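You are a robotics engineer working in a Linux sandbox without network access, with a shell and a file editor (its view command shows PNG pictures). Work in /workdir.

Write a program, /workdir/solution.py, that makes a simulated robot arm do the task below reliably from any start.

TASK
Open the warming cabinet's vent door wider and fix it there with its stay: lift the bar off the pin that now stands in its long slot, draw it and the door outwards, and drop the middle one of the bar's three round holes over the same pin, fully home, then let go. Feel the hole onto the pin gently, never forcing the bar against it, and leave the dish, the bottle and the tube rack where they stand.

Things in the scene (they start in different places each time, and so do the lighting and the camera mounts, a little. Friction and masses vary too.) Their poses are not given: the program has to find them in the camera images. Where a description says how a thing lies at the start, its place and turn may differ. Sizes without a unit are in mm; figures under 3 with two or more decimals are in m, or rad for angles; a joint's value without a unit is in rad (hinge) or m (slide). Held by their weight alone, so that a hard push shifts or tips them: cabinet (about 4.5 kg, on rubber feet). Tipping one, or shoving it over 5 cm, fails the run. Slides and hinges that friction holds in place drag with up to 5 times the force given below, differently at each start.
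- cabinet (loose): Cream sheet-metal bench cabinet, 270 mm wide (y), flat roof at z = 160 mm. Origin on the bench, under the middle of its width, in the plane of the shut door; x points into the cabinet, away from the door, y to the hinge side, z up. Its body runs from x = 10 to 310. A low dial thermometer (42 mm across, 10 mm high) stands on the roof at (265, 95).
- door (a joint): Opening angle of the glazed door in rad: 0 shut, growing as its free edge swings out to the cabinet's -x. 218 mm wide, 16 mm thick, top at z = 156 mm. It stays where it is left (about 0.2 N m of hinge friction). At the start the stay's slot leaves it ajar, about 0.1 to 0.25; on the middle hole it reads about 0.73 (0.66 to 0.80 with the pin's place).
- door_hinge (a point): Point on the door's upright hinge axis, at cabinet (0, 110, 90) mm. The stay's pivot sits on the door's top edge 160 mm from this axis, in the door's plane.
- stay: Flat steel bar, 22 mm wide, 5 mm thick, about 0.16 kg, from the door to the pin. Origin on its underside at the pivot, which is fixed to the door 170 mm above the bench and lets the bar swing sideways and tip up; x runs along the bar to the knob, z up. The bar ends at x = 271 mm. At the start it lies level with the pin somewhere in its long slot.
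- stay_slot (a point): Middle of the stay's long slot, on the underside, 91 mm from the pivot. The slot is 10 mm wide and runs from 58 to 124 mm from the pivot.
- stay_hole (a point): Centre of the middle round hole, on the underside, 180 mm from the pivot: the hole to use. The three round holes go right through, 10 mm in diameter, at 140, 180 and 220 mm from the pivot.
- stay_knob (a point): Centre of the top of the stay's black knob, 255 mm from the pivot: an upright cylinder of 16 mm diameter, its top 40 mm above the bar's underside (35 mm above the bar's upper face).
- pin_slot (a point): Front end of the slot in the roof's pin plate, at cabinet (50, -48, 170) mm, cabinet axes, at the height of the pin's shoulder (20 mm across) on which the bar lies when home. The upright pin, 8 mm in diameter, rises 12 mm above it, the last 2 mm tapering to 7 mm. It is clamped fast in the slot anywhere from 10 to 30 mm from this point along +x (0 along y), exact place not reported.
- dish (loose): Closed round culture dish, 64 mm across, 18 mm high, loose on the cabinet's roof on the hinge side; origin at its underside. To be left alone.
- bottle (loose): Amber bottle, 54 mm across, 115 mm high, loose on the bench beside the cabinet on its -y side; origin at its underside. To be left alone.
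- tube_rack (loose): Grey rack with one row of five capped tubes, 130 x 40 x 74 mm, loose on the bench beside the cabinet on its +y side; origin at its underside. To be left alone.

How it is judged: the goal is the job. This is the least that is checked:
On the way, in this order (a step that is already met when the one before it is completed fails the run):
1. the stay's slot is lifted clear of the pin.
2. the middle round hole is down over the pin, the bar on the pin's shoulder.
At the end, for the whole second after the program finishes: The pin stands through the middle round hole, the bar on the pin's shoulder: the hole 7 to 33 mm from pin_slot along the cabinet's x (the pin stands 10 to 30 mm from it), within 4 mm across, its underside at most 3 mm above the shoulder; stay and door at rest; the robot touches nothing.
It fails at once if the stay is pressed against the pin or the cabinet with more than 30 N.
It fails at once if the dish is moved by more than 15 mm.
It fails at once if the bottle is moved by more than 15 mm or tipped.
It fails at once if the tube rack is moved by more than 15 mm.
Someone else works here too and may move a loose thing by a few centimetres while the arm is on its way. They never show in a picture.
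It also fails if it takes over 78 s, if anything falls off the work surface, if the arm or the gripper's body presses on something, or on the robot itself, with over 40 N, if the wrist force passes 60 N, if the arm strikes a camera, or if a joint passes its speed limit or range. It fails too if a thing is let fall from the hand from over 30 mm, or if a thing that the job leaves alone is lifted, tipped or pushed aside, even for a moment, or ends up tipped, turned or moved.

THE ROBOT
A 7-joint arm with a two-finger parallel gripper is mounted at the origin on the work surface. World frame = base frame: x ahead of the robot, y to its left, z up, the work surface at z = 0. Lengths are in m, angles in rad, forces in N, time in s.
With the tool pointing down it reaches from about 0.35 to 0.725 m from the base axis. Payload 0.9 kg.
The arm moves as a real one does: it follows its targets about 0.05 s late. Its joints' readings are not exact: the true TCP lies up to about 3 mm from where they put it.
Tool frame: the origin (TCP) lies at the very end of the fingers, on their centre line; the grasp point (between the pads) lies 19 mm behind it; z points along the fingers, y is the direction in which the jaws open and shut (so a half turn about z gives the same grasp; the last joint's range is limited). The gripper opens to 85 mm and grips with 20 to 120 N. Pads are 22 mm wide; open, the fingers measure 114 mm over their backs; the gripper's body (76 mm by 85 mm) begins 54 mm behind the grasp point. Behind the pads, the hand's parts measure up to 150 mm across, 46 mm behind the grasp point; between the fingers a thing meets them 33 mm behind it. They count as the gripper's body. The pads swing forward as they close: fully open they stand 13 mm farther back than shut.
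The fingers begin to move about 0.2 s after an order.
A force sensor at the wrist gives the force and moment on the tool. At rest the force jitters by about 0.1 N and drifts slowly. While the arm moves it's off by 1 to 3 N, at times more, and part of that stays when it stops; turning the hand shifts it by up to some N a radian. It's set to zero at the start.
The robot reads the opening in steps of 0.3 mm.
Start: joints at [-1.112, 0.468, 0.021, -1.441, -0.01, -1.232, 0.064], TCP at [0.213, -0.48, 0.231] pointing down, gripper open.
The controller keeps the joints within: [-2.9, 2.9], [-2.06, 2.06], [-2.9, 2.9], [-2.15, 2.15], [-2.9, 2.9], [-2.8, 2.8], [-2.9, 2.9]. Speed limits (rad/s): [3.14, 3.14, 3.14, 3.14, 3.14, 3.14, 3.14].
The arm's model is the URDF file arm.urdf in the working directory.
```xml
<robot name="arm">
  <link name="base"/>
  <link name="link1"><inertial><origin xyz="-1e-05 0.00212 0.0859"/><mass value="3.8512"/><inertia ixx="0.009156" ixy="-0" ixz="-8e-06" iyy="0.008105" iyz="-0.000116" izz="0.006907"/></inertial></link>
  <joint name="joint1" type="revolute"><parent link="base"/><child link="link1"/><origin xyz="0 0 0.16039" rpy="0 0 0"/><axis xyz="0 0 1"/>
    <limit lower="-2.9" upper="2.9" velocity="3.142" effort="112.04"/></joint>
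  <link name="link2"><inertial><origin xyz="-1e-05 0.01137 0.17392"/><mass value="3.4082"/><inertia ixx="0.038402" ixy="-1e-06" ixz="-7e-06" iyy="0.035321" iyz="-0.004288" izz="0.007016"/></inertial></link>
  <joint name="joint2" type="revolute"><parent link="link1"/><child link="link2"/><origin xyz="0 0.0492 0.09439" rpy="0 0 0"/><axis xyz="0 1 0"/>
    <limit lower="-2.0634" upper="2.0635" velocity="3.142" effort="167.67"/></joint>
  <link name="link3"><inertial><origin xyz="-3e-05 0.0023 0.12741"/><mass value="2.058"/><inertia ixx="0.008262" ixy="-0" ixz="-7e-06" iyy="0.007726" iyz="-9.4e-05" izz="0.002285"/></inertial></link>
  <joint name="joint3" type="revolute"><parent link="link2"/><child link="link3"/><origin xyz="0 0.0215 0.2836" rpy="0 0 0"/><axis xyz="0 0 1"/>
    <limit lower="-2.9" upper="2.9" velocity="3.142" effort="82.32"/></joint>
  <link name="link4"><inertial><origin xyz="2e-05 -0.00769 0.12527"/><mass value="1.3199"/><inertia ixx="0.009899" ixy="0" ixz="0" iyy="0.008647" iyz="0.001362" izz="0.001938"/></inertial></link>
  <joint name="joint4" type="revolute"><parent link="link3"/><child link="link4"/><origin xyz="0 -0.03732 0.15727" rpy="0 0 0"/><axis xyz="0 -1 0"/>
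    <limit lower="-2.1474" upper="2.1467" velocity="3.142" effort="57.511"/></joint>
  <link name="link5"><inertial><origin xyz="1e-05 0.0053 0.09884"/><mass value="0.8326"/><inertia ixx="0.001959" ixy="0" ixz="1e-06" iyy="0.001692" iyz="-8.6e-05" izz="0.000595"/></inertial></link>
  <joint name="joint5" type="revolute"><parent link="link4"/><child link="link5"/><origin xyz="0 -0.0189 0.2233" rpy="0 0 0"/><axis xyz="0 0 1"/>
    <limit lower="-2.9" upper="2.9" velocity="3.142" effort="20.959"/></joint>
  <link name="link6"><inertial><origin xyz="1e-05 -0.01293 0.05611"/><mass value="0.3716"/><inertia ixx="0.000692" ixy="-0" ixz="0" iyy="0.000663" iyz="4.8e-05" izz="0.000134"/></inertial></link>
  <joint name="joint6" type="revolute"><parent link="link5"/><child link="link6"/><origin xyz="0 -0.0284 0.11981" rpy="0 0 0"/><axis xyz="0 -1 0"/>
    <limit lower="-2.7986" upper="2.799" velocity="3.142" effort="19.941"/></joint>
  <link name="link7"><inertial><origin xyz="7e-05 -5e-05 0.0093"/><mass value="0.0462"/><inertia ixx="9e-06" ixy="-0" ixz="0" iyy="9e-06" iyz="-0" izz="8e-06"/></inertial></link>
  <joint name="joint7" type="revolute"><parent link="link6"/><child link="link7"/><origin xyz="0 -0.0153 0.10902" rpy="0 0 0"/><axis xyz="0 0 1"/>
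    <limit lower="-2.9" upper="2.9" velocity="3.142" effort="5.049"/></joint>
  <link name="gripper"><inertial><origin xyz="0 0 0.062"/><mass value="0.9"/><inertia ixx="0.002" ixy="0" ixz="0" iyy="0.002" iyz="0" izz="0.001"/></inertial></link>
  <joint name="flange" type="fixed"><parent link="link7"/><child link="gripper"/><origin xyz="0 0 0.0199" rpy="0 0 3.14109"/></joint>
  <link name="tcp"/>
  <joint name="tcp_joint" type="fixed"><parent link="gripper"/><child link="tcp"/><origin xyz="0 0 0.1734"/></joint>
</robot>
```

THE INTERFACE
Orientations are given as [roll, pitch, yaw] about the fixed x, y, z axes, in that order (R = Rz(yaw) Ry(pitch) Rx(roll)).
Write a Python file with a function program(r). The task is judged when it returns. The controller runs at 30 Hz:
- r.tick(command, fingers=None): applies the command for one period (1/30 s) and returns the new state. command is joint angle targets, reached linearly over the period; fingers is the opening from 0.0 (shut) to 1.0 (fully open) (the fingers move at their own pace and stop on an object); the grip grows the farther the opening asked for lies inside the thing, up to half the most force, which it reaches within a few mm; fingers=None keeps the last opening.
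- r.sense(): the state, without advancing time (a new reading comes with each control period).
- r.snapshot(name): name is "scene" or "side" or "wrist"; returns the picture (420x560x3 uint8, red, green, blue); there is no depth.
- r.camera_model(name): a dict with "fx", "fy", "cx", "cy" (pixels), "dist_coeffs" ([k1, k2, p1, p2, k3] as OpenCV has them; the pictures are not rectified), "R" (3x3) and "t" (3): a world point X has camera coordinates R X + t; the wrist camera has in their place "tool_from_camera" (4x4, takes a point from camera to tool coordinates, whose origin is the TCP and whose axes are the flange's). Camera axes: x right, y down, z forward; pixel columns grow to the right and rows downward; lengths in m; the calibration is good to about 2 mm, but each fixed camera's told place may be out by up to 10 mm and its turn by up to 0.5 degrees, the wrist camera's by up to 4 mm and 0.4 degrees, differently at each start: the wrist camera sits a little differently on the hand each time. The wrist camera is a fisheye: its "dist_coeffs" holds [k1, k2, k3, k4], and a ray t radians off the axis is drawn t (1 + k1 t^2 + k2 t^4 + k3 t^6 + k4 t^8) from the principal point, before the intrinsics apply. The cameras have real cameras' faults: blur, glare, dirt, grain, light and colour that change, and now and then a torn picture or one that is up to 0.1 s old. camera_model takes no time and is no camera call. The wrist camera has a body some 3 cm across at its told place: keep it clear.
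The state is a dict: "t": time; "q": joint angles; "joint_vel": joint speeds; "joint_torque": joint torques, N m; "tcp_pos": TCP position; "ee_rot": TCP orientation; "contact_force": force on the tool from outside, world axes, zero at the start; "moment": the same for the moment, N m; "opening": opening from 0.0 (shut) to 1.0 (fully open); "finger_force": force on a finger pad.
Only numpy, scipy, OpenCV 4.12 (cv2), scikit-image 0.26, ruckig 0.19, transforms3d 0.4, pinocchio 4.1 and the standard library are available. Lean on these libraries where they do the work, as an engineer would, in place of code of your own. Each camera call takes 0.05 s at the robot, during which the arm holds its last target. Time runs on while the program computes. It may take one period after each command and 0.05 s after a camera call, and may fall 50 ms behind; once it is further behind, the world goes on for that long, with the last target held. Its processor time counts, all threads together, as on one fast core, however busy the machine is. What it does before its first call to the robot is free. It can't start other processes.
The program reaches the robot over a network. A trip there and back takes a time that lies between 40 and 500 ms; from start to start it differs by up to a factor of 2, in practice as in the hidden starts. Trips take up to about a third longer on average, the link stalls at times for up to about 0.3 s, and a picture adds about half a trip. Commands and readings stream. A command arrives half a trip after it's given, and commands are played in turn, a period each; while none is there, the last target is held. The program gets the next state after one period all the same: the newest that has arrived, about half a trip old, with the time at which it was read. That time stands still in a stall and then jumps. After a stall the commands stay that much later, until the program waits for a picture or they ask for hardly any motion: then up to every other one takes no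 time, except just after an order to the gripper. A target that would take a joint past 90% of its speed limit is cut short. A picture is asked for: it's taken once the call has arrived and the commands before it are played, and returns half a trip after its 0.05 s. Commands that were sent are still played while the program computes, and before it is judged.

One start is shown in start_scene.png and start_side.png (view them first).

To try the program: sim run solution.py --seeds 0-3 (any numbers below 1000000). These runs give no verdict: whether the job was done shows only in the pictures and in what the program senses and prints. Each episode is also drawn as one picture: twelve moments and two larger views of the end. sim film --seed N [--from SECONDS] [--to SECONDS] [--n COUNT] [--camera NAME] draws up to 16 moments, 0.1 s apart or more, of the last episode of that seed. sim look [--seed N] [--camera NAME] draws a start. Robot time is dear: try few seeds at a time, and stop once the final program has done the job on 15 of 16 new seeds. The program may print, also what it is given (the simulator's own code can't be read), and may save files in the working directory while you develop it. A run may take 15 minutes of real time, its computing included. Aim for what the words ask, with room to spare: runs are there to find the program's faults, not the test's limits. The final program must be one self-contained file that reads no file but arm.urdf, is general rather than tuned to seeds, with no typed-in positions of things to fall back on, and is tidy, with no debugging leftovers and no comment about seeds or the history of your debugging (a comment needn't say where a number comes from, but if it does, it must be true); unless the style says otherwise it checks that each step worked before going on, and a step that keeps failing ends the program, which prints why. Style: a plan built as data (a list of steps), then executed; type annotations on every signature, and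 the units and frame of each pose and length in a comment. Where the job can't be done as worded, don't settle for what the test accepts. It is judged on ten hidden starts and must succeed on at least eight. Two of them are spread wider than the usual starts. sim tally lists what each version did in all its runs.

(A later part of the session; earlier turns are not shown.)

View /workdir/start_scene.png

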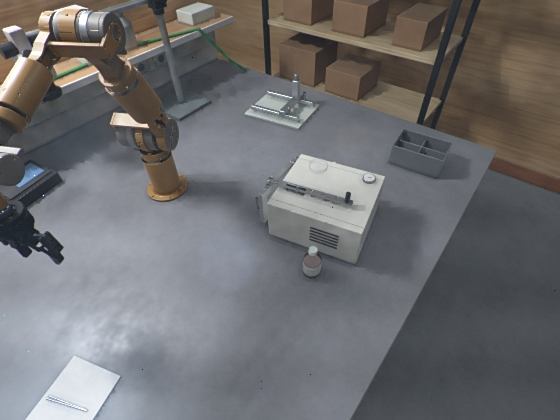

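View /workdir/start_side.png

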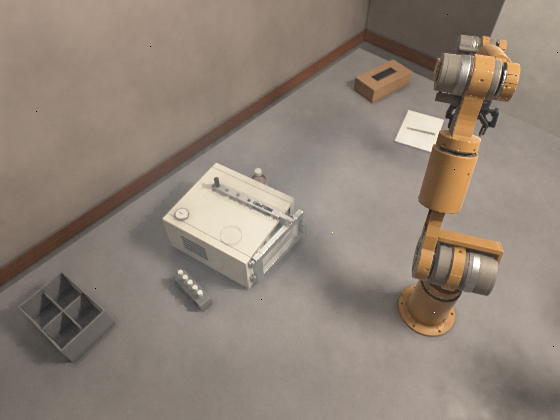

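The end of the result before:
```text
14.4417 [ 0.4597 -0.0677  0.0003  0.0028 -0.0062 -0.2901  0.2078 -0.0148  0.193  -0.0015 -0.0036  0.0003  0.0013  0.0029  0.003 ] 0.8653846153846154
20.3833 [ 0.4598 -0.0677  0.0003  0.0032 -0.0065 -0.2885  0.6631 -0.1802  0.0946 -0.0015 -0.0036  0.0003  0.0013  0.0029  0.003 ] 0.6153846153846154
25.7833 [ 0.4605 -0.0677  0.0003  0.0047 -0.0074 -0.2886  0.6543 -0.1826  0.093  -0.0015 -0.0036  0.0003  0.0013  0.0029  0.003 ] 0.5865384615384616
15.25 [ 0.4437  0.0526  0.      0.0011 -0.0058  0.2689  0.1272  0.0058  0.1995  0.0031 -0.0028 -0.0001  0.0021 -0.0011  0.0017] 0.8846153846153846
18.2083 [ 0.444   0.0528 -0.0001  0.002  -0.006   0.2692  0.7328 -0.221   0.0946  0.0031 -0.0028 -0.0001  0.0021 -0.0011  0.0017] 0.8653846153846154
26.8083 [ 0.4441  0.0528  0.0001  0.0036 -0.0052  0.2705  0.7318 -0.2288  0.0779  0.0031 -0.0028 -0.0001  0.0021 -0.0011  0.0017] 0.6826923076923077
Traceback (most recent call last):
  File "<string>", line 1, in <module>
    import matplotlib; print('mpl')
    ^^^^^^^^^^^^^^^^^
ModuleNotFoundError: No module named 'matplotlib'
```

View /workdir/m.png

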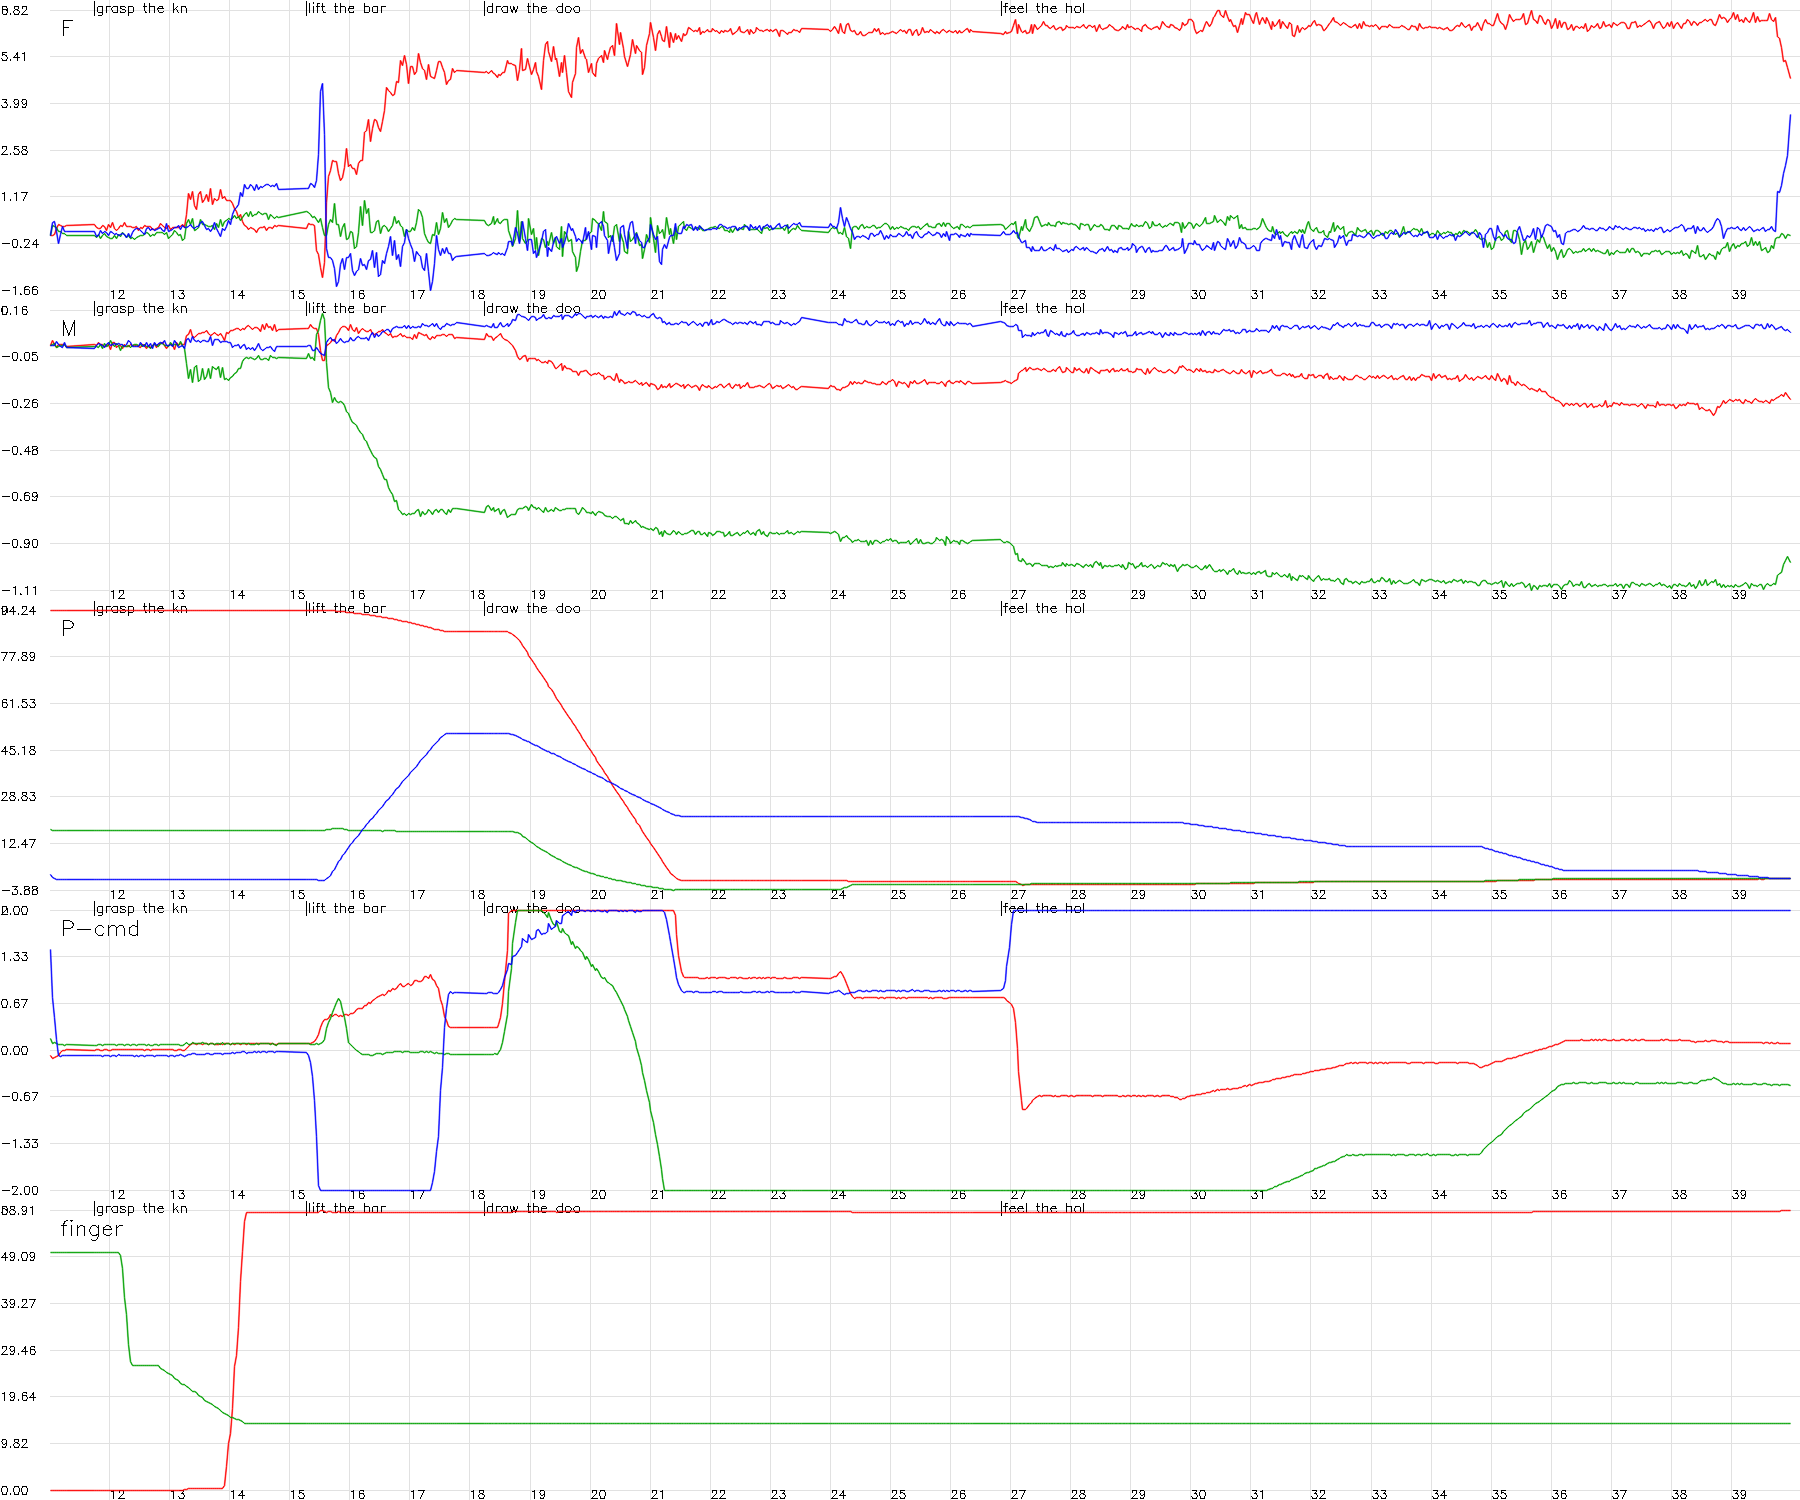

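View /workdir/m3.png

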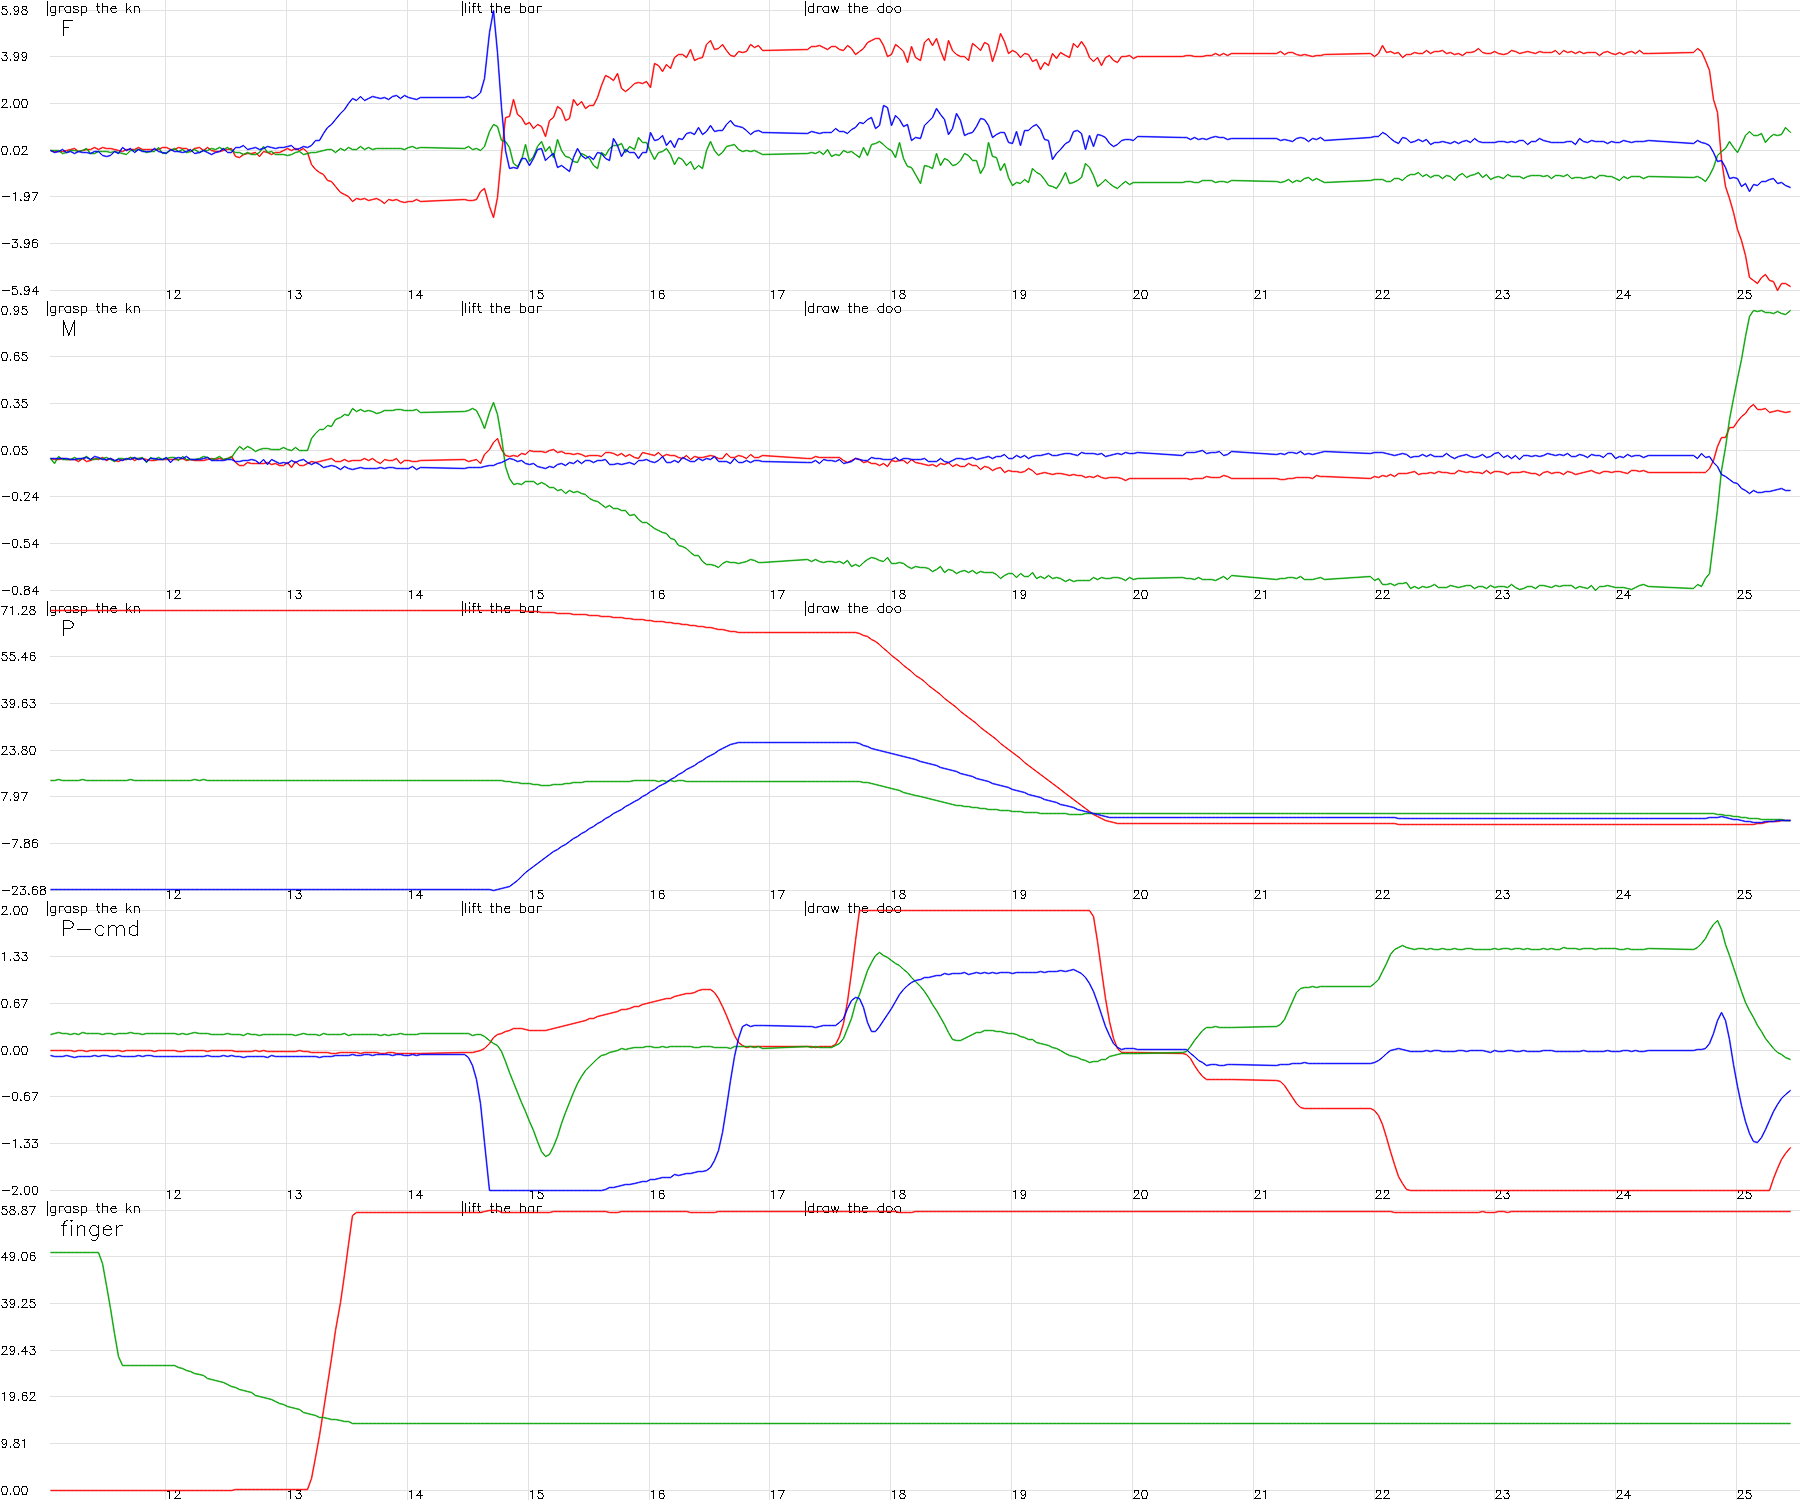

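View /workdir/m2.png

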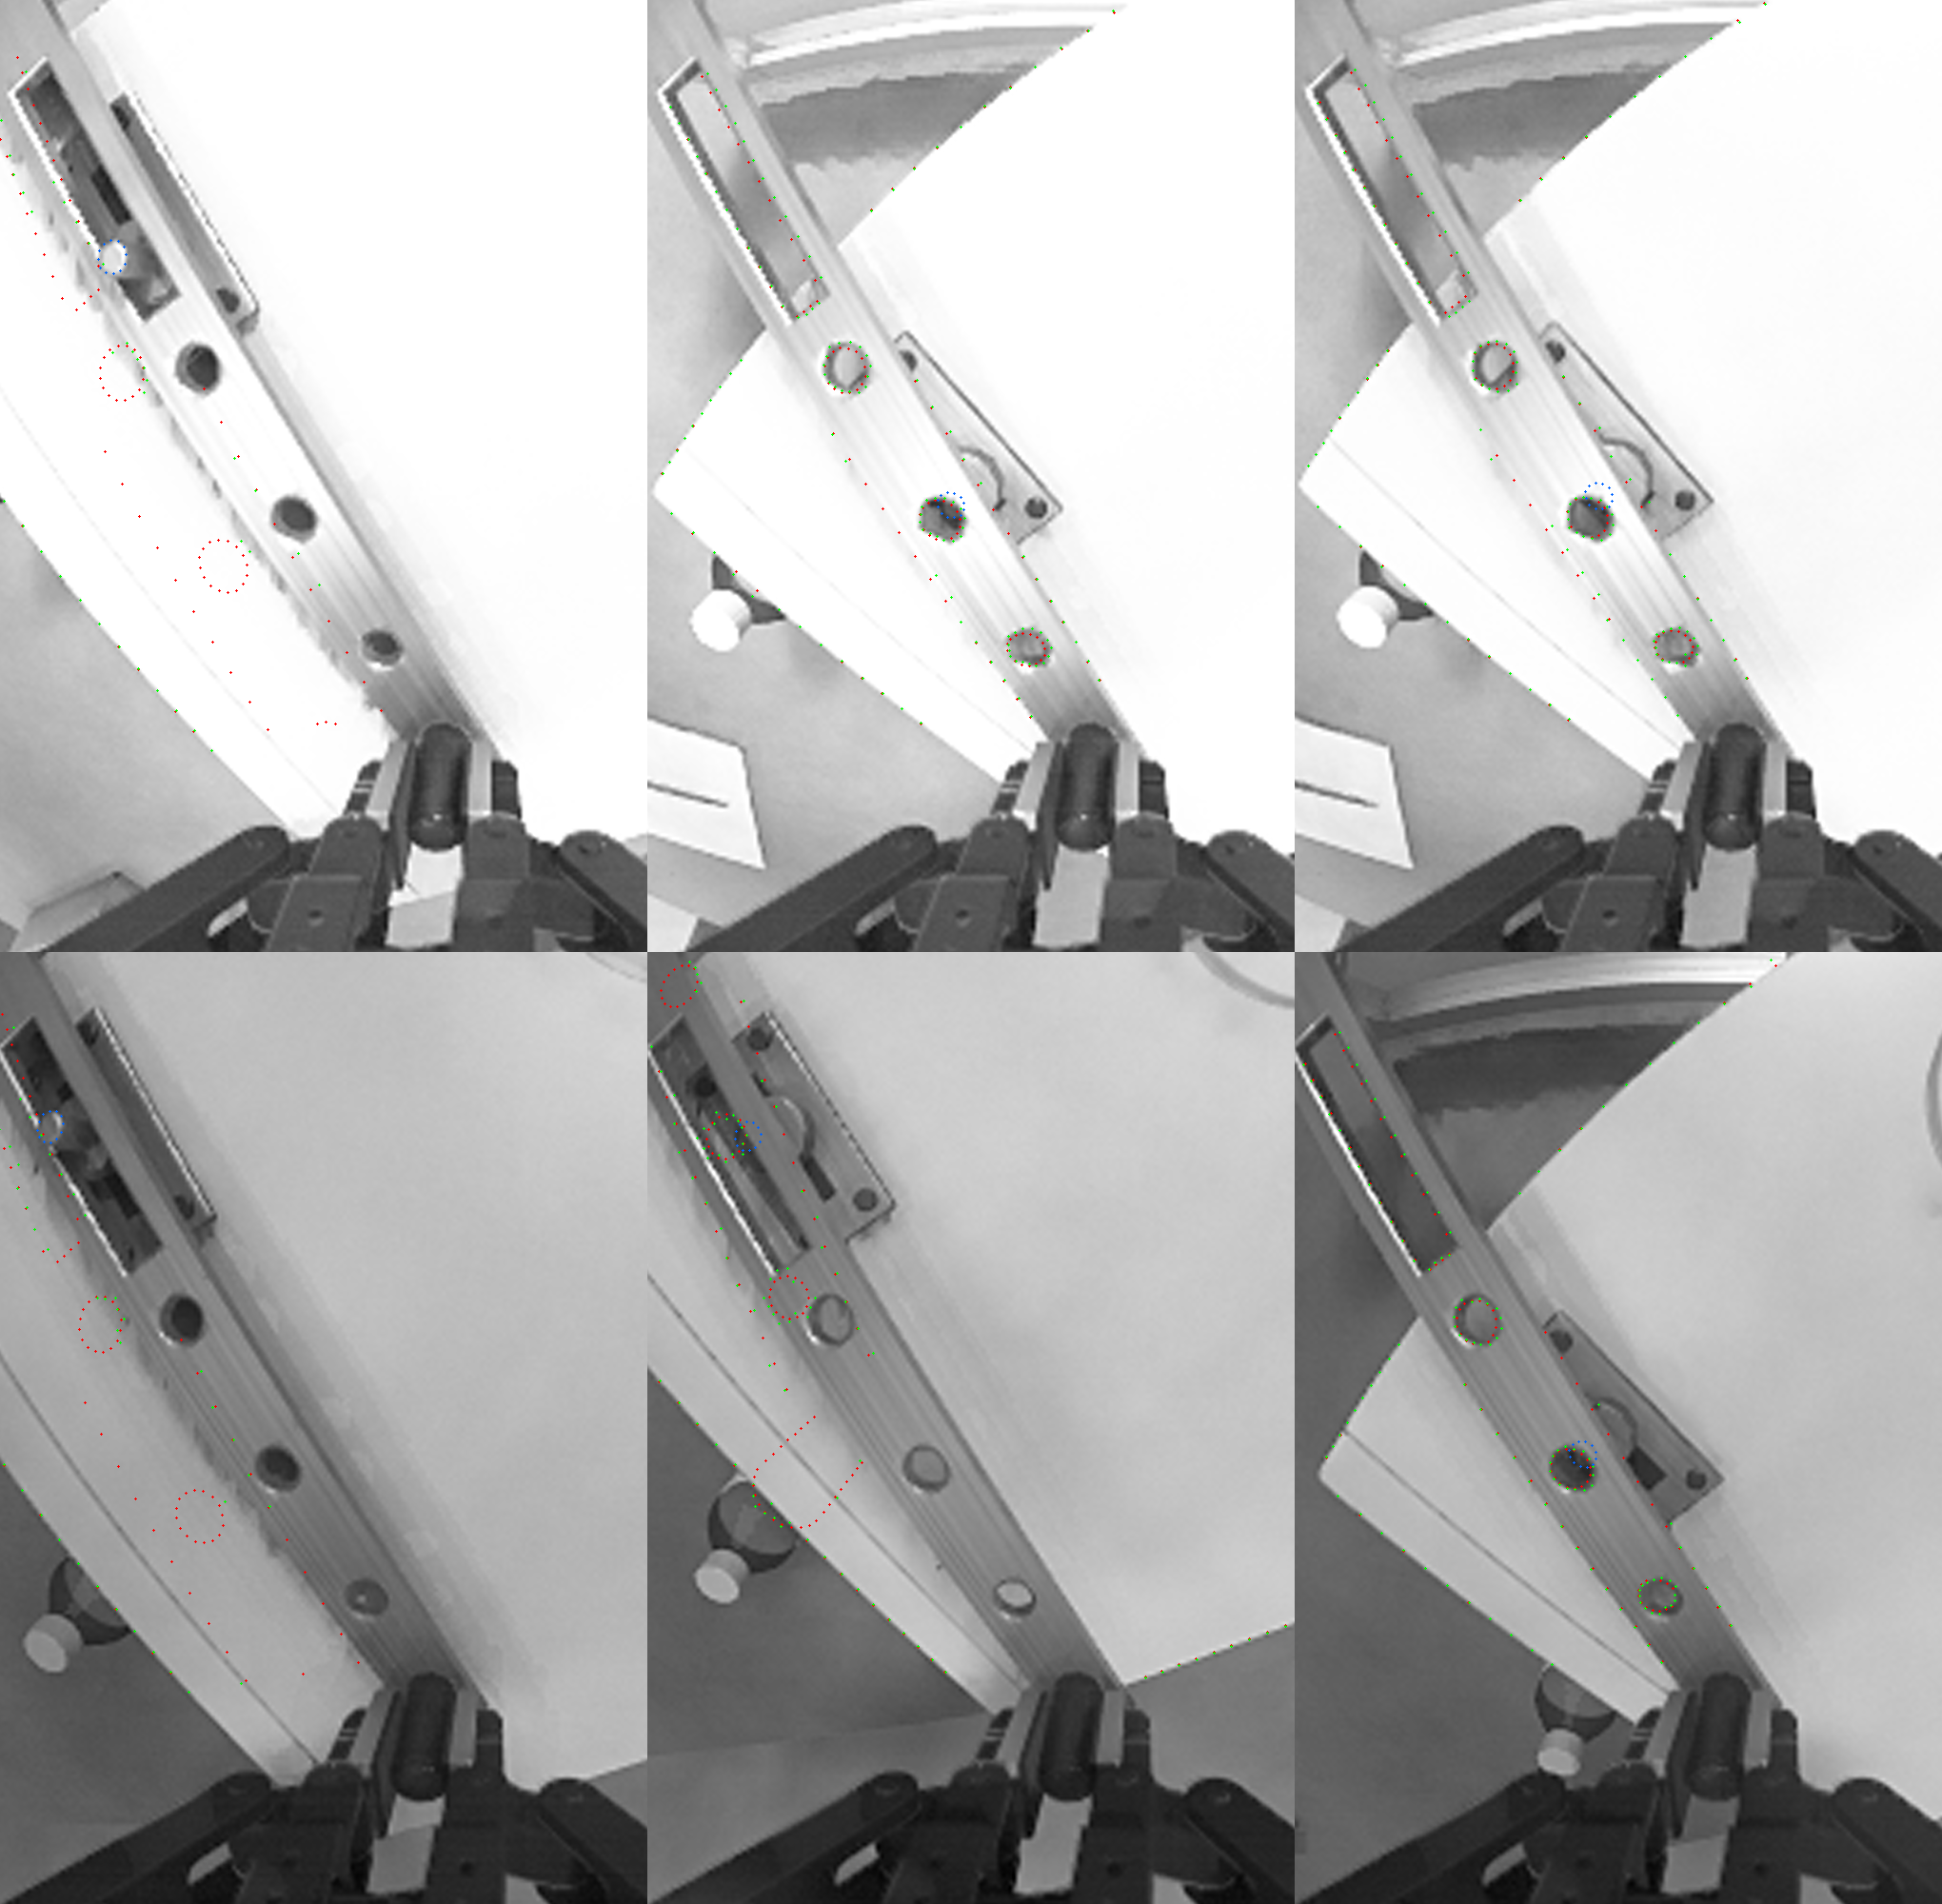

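```bash
cd /workdir; python3 - <<'E'
import pickle,numpy as np
np.set_printoptions(precision=2,suppress=True,linewidth=220)
for f,a,b,k in(('data/run_461_-68.pkl',10,26,8),('data/run_444_53.pkl',14,44,18)):
    L=pickle.load(open(f,'rb'));T=[x for x in L['ticks'] if a<x[1]['t']<b]
    q0=T[-1][0];print(q0)
    for q,s in T[::k]: print(f"{s['t']:.2f}",(s['q']-q)*1e3,(q-q0)*1e3,s['joint_torque'])
E
```

```text
[-0.14  0.51  0.   -1.53 -0.27 -0.84 -2.22]
10.01 [ 0.29 -2.54  0.02  6.01  0.74 -8.31 -1.48] [ -22.17  199.74    0.    360.23  112.86 -208.15 -282.65] [  1.64 -20.44   1.1    6.33  -1.59   1.2    0.22]
10.28 [ 0.32 -2.04  0.03  4.54  0.63 -6.58 -1.22] [ -22.19  206.97    0.    343.47  110.69 -184.45 -278.35] [  0.94 -20.75   0.97   6.46  -1.65   1.14   0.25]
10.54 [ 0.31  0.12  0.02 -0.02  0.01 -0.17 -0.05] [ -22.2   208.87    0.    339.4   110.12 -178.57 -277.27] [  0.46 -21.28   0.96   6.52  -1.59   1.19   0.17]
11.14 [ 0.33  0.12  0.02 -0.04 -0.03  0.06  0.01] [ -22.2   208.87    0.    339.4   110.12 -178.57 -277.27] [ -0.83 -22.04   0.91   6.49  -1.62   1.06   0.06]
11.41 [ 0.32  0.1   0.03 -0.04 -0.03  0.05  0.01] [ -22.2   208.87    0.    339.4   110.12 -178.57 -277.27] [ -1.36 -22.31   0.8    6.7   -1.61   0.95   0.25]
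11.68 [ 0.33  0.11  0.03 -0.05 -0.03  0.07  0.01] [ -22.2   208.87    0.    339.4   110.12 -178.57 -277.27] [ -1.9  -22.56   0.81   6.54  -1.56   1.06   0.17]
11.94 [ 0.33  0.11  0.03 -0.05 -0.02  0.05  0.01] [ -22.2   208.87    0.    339.4   110.12 -178.57 -277.27] [ -2.51 -22.9    0.81   6.63  -1.56   1.08   0.19]
12.21 [ 0.33  0.11  0.03 -0.04 -0.02  0.05 -0.  ] [ -22.2   208.87    0.    339.4   110.12 -178.57 -277.27] [ -2.81 -23.06   0.71   6.83  -1.41   0.98   0.16]
12.47 [ 0.32  0.1   0.02 -0.04 -0.03  0.06 -0.01] [ -22.2   208.87    0.    339.4   110.12 -178.57 -277.27] [ -2.76 -23.01   0.73   6.73  -1.59   1.08   0.21]
12.74 [ 0.32  0.11  0.02 -0.04 -0.03  0.04  0.01] [ -22.2   208.87    0.    339.4   110.12 -178.57 -277.27] [ -2.75 -23.1    0.78   6.64  -1.48   1.03   0.11]
13.01 [ 0.34  0.12  0.01 -0.04 -0.03  0.03  0.01] [ -22.2   208.87    0.    339.4   110.12 -178.57 -277.27] [ -2.79 -22.95   0.8    6.72  -1.48   0.99   0.21]
13.28 [ 0.31  0.11  0.02 -0.07 -0.02 -0.01  0.03] [ -22.2   208.87    0.    339.4   110.12 -178.57 -277.27] [ -2.74 -23.     0.77   6.69  -1.53   1.07   0.16]
13.54 [ 0.33  0.08  0.02 -0.04 -0.02 -0.05  0.03] [ -22.2   208.87    0.    339.4   110.12 -178.57 -277.27] [ -2.62 -23.06   0.74   6.77  -1.56   0.89   0.28]
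13.81 [ 0.33  0.07  0.   -0.04 -0.02 -0.06  0.04] [ -22.2   208.87    0.    339.4   110.12 -178.57 -277.27] [ -2.67 -23.1    0.73   6.77  -1.56   1.04   0.2 ]
14.07 [ 0.33  0.07  0.01 -0.06 -0.02 -0.05  0.04] [ -22.2   208.87    0.    339.4   110.12 -178.57 -277.27] [ -2.75 -23.08   0.84   6.85  -1.47   1.     0.17]
14.68 [-0.09  6.12  0.01  6.68  1.48 -7.07 -1.68] [ -21.76  202.77    0.    331.7   108.07 -170.22 -274.75] [ -2.5  -33.5    0.77   4.98  -1.55   1.68   0.11]
14.94 [-1.71 10.26  0.03  9.34  2.61 -9.1  -3.08] [ -20.16  180.97    0.    304.05  100.36 -140.27 -265.35] [  0.91 -35.49   0.78   5.67  -1.67   0.84   0.17]
15.21 [-2.64  7.61  0.03  9.09  2.85 -9.59 -3.29] [ -18.46  158.77    0.    275.74   91.86 -109.59 -255.1 ] [  3.94 -35.02   0.74   6.09  -1.65   0.86   0.15]
15.47 [-1.05  7.15  0.03  9.24  2.93 -9.59 -3.66] [ -16.69  136.66    0.    247.39   82.69  -78.88 -244.15] [  3.82 -34.52   0.83   5.75  -1.7    0.8    0.17]
15.74 [-0.65  7.03  0.03  9.39  3.15 -9.53 -3.9 ] [ -14.85  114.67    0.    219.     72.76  -48.14 -232.41] [  3.89 -33.83   0.79   5.55  -1.53   0.68   0.13]
16.01 [-0.62  6.95  0.03  9.54  3.44 -9.46 -4.16] [ -12.95   92.78    0.    190.55   61.99  -17.35 -219.79] [  3.87 -33.35   0.69   5.18  -1.55   0.55   0.19]
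16.27 [-0.63  6.91  0.03  9.64  3.7  -9.39 -4.47] [ -10.98   71.      0.    162.03   50.27   13.48 -206.2 ] [  3.89 -32.51   0.84   4.8   -1.49   0.35   0.2 ]
16.54 [-0.62  6.37  0.01  9.1   3.77 -8.77 -4.51] [  -9.     49.81    0.    134.04   37.78   43.67 -191.85] [  3.86 -31.65   0.67   4.53  -1.38   0.23   0.17]
16.81 [ 0.06 -0.5   0.02  0.05 -0.01  0.03 -0.09] [  -8.43   43.89    0.    126.18   34.07   52.14 -187.62] [  3.81 -29.82   0.81   4.79  -1.29   0.24   0.17]
17.41 [ 0.05 -0.49  0.01 -0.03 -0.07  0.16  0.03] [  -8.43   43.89    0.    126.18   34.07   52.14 -187.62] [  3.58 -26.54   0.65   4.83  -1.25   0.17   0.13]
17.68 [ 0.11  0.53  0.01  2.43  0.88  0.83 -2.52] [  -8.51   42.85    0.    123.57   33.1    51.48 -184.42] [  3.51 -26.87   0.69   4.24  -1.34  -0.01   0.12]
17.94 [ 0.35  3.97  0.02  6.61  2.22  3.92 -8.16] [  -8.74   35.9     0.    106.01   26.77   46.81 -162.5 ] [  2.68 -31.15   0.69   4.35  -1.28  -1.23   0.13]
18.21 [ 0.02  2.62  0.01  6.22  2.06  2.53 -8.17] [  -8.4    28.26    0.     86.38   20.12   41.13 -137.12] [  2.73 -30.6    0.7    4.37  -1.33  -1.5    0.11]
18.48 [-0.97  2.31  0.01  6.03  1.81  2.21 -8.18] [  -7.42   21.03    0.     67.38   14.19   35.11 -111.55] [  4.51 -30.44   0.75   4.29  -1.31  -1.61   0.15]
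18.74 [-0.88  2.12  0.    5.81  1.51  2.17 -8.29] [ -5.81  14.27   0.    49.09   9.02  28.73 -85.81] [  4.1  -30.07   0.64   4.21  -1.35  -1.51   0.09]
19.01 [-0.85  1.96  0.01  5.55  1.23  2.25 -8.31] [ -3.57   8.01   0.    31.58   4.67  21.98 -59.96] [  4.27 -29.89   0.67   4.05  -1.17  -1.57   0.15]
19.27 [-1.02  1.77  0.    5.28  0.94  2.35 -8.32] [ -0.73   2.3    0.    14.94   1.16  14.89 -34.05] [  4.34 -29.71   0.8    4.08  -1.13  -1.51   0.19]
19.54 [-1.23  1.56 -0.01  4.96  0.57  2.46 -8.24] [ 2.69 -2.79  0.   -0.74 -1.45  7.46 -8.21] [  4.39 -29.52   0.7    3.88  -1.19  -1.61   0.12]
19.81 [-0.27  0.15 -0.01  0.67 -0.03  0.44 -1.71] [ 4.75 -5.25  0.   -8.7  -2.47  3.36  5.59] [  4.27 -28.96   0.73   4.28  -1.26  -1.53   0.07]
20.42 [ 0.01 -0.06 -0.02 -0.13 -0.14 -0.    0.11] [ 4.77 -5.28  0.   -8.8  -2.48  3.31  5.77] [  4.29 -28.92   0.81   4.08  -1.14  -1.64   0.14]
20.68 [ 0.63 -0.18  0.   -0.71  0.15 -0.39  0.38] [ 4.14 -5.18  0.   -8.21 -2.78  3.71  5.51] [  3.15 -28.75   0.74   4.64  -1.22  -1.39   0.13]
21.29 [ 1.07 -0.54 -0.   -1.34  0.04 -0.15  0.57] [ 3.69 -4.81  0.   -7.59 -2.67  3.46  5.31] [  2.86 -28.3    0.74   4.84  -1.2   -1.4    0.05]
21.56 [ 1.71 -1.07 -0.01 -2.23 -0.12  0.22  0.87] [ 3.05 -4.28  0.   -6.7  -2.51  3.09  5.02] [  1.56 -26.61   0.71   5.89  -1.22  -1.71   0.01]
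22.17 [ 3.08 -2.94 -0.01 -4.99 -1.21  0.97  2.58] [ 1.68 -2.4   0.   -3.92 -1.42  1.5   3.33] [ -0.66 -22.61   0.83   7.64  -0.89  -1.69  -0.11]
22.43 [ 3.3  -3.25 -0.02 -5.44 -1.38  0.17  2.27] [ 1.46 -2.11  0.   -3.48 -1.25  1.25  3.07] [ -1.08 -21.31   0.66   8.54  -0.7   -1.55  -0.3 ]
22.70 [ 3.31 -3.25 -0.02 -5.43 -1.37  0.16  2.29] [ 1.46 -2.11  0.   -3.48 -1.25  1.25  3.07] [ -1.04 -21.4    0.76   8.58  -0.62  -1.62  -0.31]
22.97 [ 3.3  -3.23 -0.01 -5.45 -1.37  0.17  2.28] [ 1.46 -2.11  0.   -3.48 -1.25  1.25  3.07] [ -0.97 -21.54   0.85   8.47  -0.61  -1.73  -0.29]
23.23 [ 3.31 -3.25 -0.03 -5.43 -1.37  0.17  2.28] [ 1.46 -2.11  0.   -3.48 -1.25  1.25  3.07] [ -1.11 -21.41   0.74   8.47  -0.65  -1.65  -0.29]
23.50 [ 3.3  -3.24 -0.01 -5.44 -1.38  0.17  2.29] [ 1.46 -2.11  0.   -3.48 -1.25  1.25  3.07] [ -1.14 -21.41   0.81   8.4   -0.71  -1.67  -0.41]
23.77 [ 3.3  -3.25 -0.   -5.44 -1.37  0.18  2.28] [ 1.46 -2.11  0.   -3.48 -1.25  1.25  3.07] [ -1.1  -21.4    0.63   8.5   -0.62  -1.64  -0.18]
24.03 [ 3.3  -3.24 -0.   -5.44 -1.38  0.16  2.28] [ 1.46 -2.11  0.   -3.48 -1.25  1.25  3.07] [ -1.17 -21.39   0.72   8.52  -0.59  -1.59  -0.25]
24.64 [ 3.29 -3.26 -0.01 -5.45 -1.37  0.18  2.29] [ 1.46 -2.1   0.   -3.47 -1.24  1.24  3.05] [ -1.12 -21.37   0.72   8.51  -0.64  -1.64  -0.2 ]
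24.91 [ 4.12 -4.7   0.02 -6.31 -2.19 -2.39  2.31] [ 0.01 -0.02  0.   -0.03 -0.01  0.01  0.03] [ -4.41 -14.85   0.8   10.83  -0.07  -0.28  -0.34]
25.18 [ 1.26 -0.74  0.03 -3.83  0.6  -3.41  0.47] [0. 0. 0. 0. 0. 0. 0.] [ -4.55 -17.09   0.6   13.24  -0.67   1.18  -0.27]
25.44 [ 0.18 -0.13  0.03 -0.98  0.59 -3.35  0.05] [0. 0. 0. 0. 0. 0. 0.] [ -4.42 -16.78   0.54  12.93  -0.64   2.54  -0.28]
[ 0.16  0.48 -0.   -1.59 -0.19 -0.8  -2.47]
14.01 [ 0.19  0.11 -0.08 -0.01 -0.01  0.29  0.04] [  16.42  236.04    0.13  395.35   92.74 -198.01 -284.01] [ -0.09 -23.09  -3.98   6.77  -1.46   0.94   0.24]
14.61 [ 0.21  0.09 -0.08  0.02 -0.02  0.25  0.04] [  16.42  236.04    0.13  395.35   92.74 -198.01 -284.01] [ -0.21 -23.07  -3.84   6.75  -1.51   0.97   0.19]
15.65 [  1.38  12.43  -0.07  10.76  -1.11 -10.79  -0.53] [  15.26  216.72    0.13  372.07   93.83 -171.55 -282.82] [ -2.44 -37.67  -3.8    5.98  -1.14   0.7    0.18]
16.24 [  0.8    9.12  -0.07  11.3   -1.23 -12.11  -0.44] [  12.09  167.37    0.13  312.34   96.71 -103.27 -280.08] [ -4.26 -34.49  -3.49   5.47   0.13   0.59   0.14]
16.84 [  0.72   8.85  -0.05  11.55  -0.7  -12.    -0.36] [   8.65  118.54    0.13  252.8    99.81  -34.65 -277.89] [ -4.6  -33.01  -3.17   4.49   0.2   -0.01   0.16]
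17.45 [ 0.58  6.3  -0.05  8.7  -0.64 -8.78 -0.15] [   5.06   72.05    0.13  195.64  103.15   31.81 -276.41] [ -4.45 -31.19  -3.09   4.51   0.28   0.15   0.23]
18.48 [ 0.04 -0.85 -0.06  0.31 -0.04  0.81 -0.09] [   4.82   69.27    0.13  192.16  103.3    35.76 -276.22] [ -4.55 -29.72  -3.08   4.62   0.23   0.18   0.2 ]
19.08 [  1.11   3.03  -0.06   8.97   8.78   1.92 -10.88] [  -1.11   53.93    0.13  154.85   81.19   34.66 -230.26] [ -4.39 -30.56  -2.93   4.21  -1.38  -0.23   0.34]
19.68 [  0.44   2.86  -0.08   8.83   8.25   4.84 -11.41] [  -5.87   34.7     0.13  107.47   54.13   31.76 -168.58] [ -4.28 -30.11  -2.99   3.95  -1.27  -1.28   0.27]
20.28 [ -0.25   2.61  -0.07   8.53   7.6    5.82 -11.8 ] [  -7.29   16.61    0.13   61.79   29.27   26.85 -104.57] [ -4.02 -29.37  -2.92   3.82  -1.22  -1.6    0.24]
20.88 [ -2.27   2.47  -0.1    8.69   7.18   6.48 -12.9 ] [ -5.3    0.22   0.13  18.79   7.28  19.65 -38.75] [ -1.12 -28.79  -2.9    3.64  -1.15  -1.67   0.29]
21.48 [-5.25 -0.33 -0.09  1.44  3.63  5.16 -1.71] [ -1.86 -10.05   0.13  -9.56  -6.17  13.06   8.63] [  3.69 -27.75  -2.91   3.75  -1.18  -1.75   0.28]
22.08 [-5.15 -0.6  -0.1   0.73  3.22  5.01 -0.15] [ -1.85 -10.05   0.13  -9.56  -6.17  13.06   8.63] [  3.65 -27.94  -2.91   3.57  -1.21  -1.6    0.22]
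22.68 [-5.15 -0.58 -0.1   0.73  3.21  5.   -0.15] [ -1.85 -10.05   0.13  -9.56  -6.17  13.06   8.63] [  3.75 -27.97  -2.98   3.68  -1.08  -1.75   0.18]
23.28 [-5.13 -0.6  -0.09  0.72  3.2   5.   -0.14] [ -1.85 -10.05   0.13  -9.56  -6.17  13.06   8.63] [  3.79 -27.98  -2.93   3.59  -1.11  -1.85   0.02]
24.30 [-6.2  -0.03 -0.1   1.55  1.94  3.73  3.15] [  1.12 -11.37   0.13 -11.66  -4.9   14.35   4.33] [  3.67 -28.05  -2.88   3.51  -0.82  -1.35  -0.22]
24.90 [-5.08 -0.54 -0.09  0.84  1.92  3.71  1.86] [  1.17 -11.39   0.13 -11.69  -4.89  14.37   4.27] [  3.64 -27.92  -2.98   3.49  -0.62  -1.18  -0.2 ]
25.50 [-5.07 -0.55 -0.08  0.85  1.92  3.71  1.87] [  1.17 -11.39   0.13 -11.69  -4.89  14.37   4.27] [  3.58 -28.03  -2.88   3.57  -0.69  -1.27  -0.23]
26.11 [-5.08 -0.56 -0.1   0.86  1.93  3.72  1.86] [  1.17 -11.39   0.13 -11.69  -4.89  14.37   4.27] [  3.63 -28.    -2.93   3.51  -0.65  -1.23  -0.16]
27.13 [-4.72 -7.64 -0.08 -6.58 -1.5   9.69  4.2 ] [ 0.82 -4.3   0.13 -4.26 -1.45  5.63  0.13] [  3.06 -14.11  -2.91   7.94   0.12  -1.93  -0.34]
27.74 [-4.52 -6.02 -0.09 -4.4  -0.8   5.39  2.35] [ 0.61  0.19  0.13  0.42  0.68  0.11 -2.43] [  2.76 -15.06  -2.96   7.67   0.47  -2.03  -0.24]
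28.33 [-4.53 -6.01 -0.08 -4.4  -0.8   5.41  2.36] [ 0.61  0.19  0.13  0.42  0.68  0.11 -2.43] [  2.81 -15.04  -2.9    7.84   0.59  -1.93  -0.41]
28.94 [-4.52 -6.01 -0.1  -4.4  -0.8   5.41  2.35] [ 0.61  0.19  0.13  0.42  0.68  0.11 -2.43] [  2.69 -15.05  -2.88   7.84   0.49  -1.92  -0.3 ]
29.53 [-4.53 -6.02 -0.09 -4.4  -0.8   5.41  2.35] [ 0.61  0.19  0.13  0.42  0.68  0.11 -2.43] [  2.82 -15.06  -2.93   7.79   0.44  -1.85  -0.26]
30.14 [-4.17 -7.26 -0.09 -5.46 -1.24  6.65  2.76] [ 0.27  4.63  0.13  5.03  2.64 -5.39 -4.56] [  2.32 -14.52  -2.91   7.77   0.48  -1.99  -0.3 ]
30.74 [-3.74 -7.26 -0.09 -5.47 -1.24  6.69  2.73] [ -0.16  10.24   0.13  10.83   5.07 -12.31  -7.21] [  1.53 -14.64  -2.91   7.77   0.52  -1.94  -0.24]
31.34 [-3.32 -7.26 -0.08 -5.41 -1.26  6.76  2.66] [ -0.58  15.84   0.13  16.62   7.45 -19.23  -9.81] [  0.9  -14.8   -2.93   7.67   0.42  -1.99  -0.15]
31.94 [-2.9  -7.24 -0.09 -5.37 -1.31  6.82  2.62] [ -1.01  21.45   0.13  22.38   9.79 -26.14 -12.35] [  0.23 -14.84  -2.99   7.62   0.49  -2.06  -0.2 ]
32.54 [-2.5  -7.05 -0.08 -5.12 -1.26  6.64  2.48] [ -1.42  26.85   0.13  27.92  12.   -32.78 -14.77] [ -0.55 -14.96  -2.97   7.74   0.52  -2.12  -0.26]
33.14 [-2.48 -6.15 -0.09 -4.28 -0.93  5.7   2.13] [ -1.42  26.88   0.13  27.95  12.01 -32.82 -14.78] [ -0.5  -15.33  -2.98   7.75   0.51  -2.06  -0.28]
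33.74 [-2.5  -6.15 -0.09 -4.28 -0.92  5.7   2.15] [ -1.42  26.88   0.13  27.95  12.01 -32.82 -14.78] [ -0.49 -15.23  -2.98   7.61   0.61  -2.11  -0.36]
34.34 [-2.49 -6.16 -0.09 -4.28 -0.93  5.68  2.13] [ -1.42  26.88   0.13  27.95  12.01 -32.82 -14.78] [ -0.6  -15.32  -2.95   7.64   0.44  -2.09  -0.28]
34.93 [-2.14 -8.56 -0.08 -6.58 -1.8   8.29  3.09] [ -1.78  31.63   0.13  32.87  13.94 -38.61 -16.99] [ -1.01 -14.95  -2.97   7.71   0.53  -2.14  -0.35]
35.54 [-1.29 -8.26 -0.09 -6.39 -1.81  8.12  2.91] [ -2.62  42.97   0.13  44.53  18.42 -52.39 -22.13] [ -2.41 -15.24  -2.97   7.6    0.47  -2.14  -0.28]
36.13 [-0.51 -7.9  -0.09 -5.99 -1.88  7.66  2.67] [ -3.41  53.78   0.13  55.61  22.54 -65.5  -26.86] [ -3.59 -15.57  -2.95   7.56   0.7   -2.17  -0.21]
36.73 [-0.51 -6.08 -0.1  -4.26 -1.35  5.69  1.98] [ -3.41  53.88   0.13  55.71  22.58 -65.63 -26.9 ] [ -3.7  -16.1   -3.03   7.59   0.6   -2.16  -0.21]
37.34 [-0.52 -6.09 -0.1  -4.26 -1.34  5.69  1.99] [ -3.41  53.88   0.13  55.71  22.58 -65.63 -26.9 ] [ -3.64 -16.06  -2.97   7.64   0.7   -2.1   -0.22]
37.93 [-0.52 -6.1  -0.1  -4.25 -1.34  5.68  1.98] [ -3.41  53.88   0.13  55.71  22.58 -65.63 -26.9 ] [ -3.75 -15.95  -3.08   7.65   0.66  -2.16  -0.21]
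38.53 [-0.38 -7.03 -0.1  -5.05 -1.66  6.52  2.29] [ -3.55  55.7    0.13  57.59  23.26 -67.82 -27.73] [ -3.89 -15.67  -2.99   7.61   0.72  -2.14  -0.19]
39.14 [-0.53 -6.92 -0.1  -5.03 -1.51  6.48  2.26] [ -3.82  59.51   0.13  61.51  24.68 -72.4  -29.43] [ -3.57 -15.69  -3.11   7.61   0.61  -2.12  -0.27]
39.73 [-0.52 -6.97 -0.1  -5.1  -1.53  6.52  2.28] [ -4.09  63.33   0.13  65.44  26.08 -76.99 -31.12] [ -3.55 -15.85  -3.01   7.68   0.54  -2.14  -0.27]
40.34 [-0.65  2.54  0.02  5.67  2.42 -7.44 -2.86] [ -4.23  55.46   0.    57.88  23.   -67.18 -27.22] [ -3.27 -25.72  -3.14   3.42   0.16   0.25   0.18]
40.94 [-1.96  4.97  0.03  3.82  3.62 -3.03 -1.76] [ -2.92  37.76   0.    39.56  16.15 -45.82 -19.04] [  0.04 -29.71  -3.12   3.51  -1.19  -0.28   0.09]
41.54 [-3.4   4.92  0.04  3.98  3.74 -2.92 -1.75] [ -1.47  18.68   0.    19.65   8.27 -22.71  -9.71] [  2.44 -29.3   -3.13   3.38  -1.3   -0.25   0.19]
42.13 [-4.34  4.38  0.05  3.62  3.72 -2.18 -1.51] [-0.03  0.38  0.    0.4   0.17 -0.46 -0.2 ] [  3.7  -28.78  -3.04   3.48  -1.3   -0.31   0.1 ]
42.74 [-4.13  1.19  0.03  0.58  2.32  1.2  -0.  ] [0. 0. 0. 0. 0. 0. 0.] [  3.67 -27.7   -3.01   3.6   -1.23  -0.28   0.17]
43.34 [-4.12  1.19  0.04  0.58  2.32  1.21 -0.01] [0. 0. 0. 0. 0. 0. 0.] [  3.55 -27.81  -3.01   3.45  -1.26  -0.35   0.19]
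43.94 [-4.13  1.19  0.04  0.58  2.32  1.19 -0.02] [0. 0. 0. 0. 0. 0. 0.] [  3.75 -27.73  -3.01   3.41  -1.27  -0.27   0.16]
```

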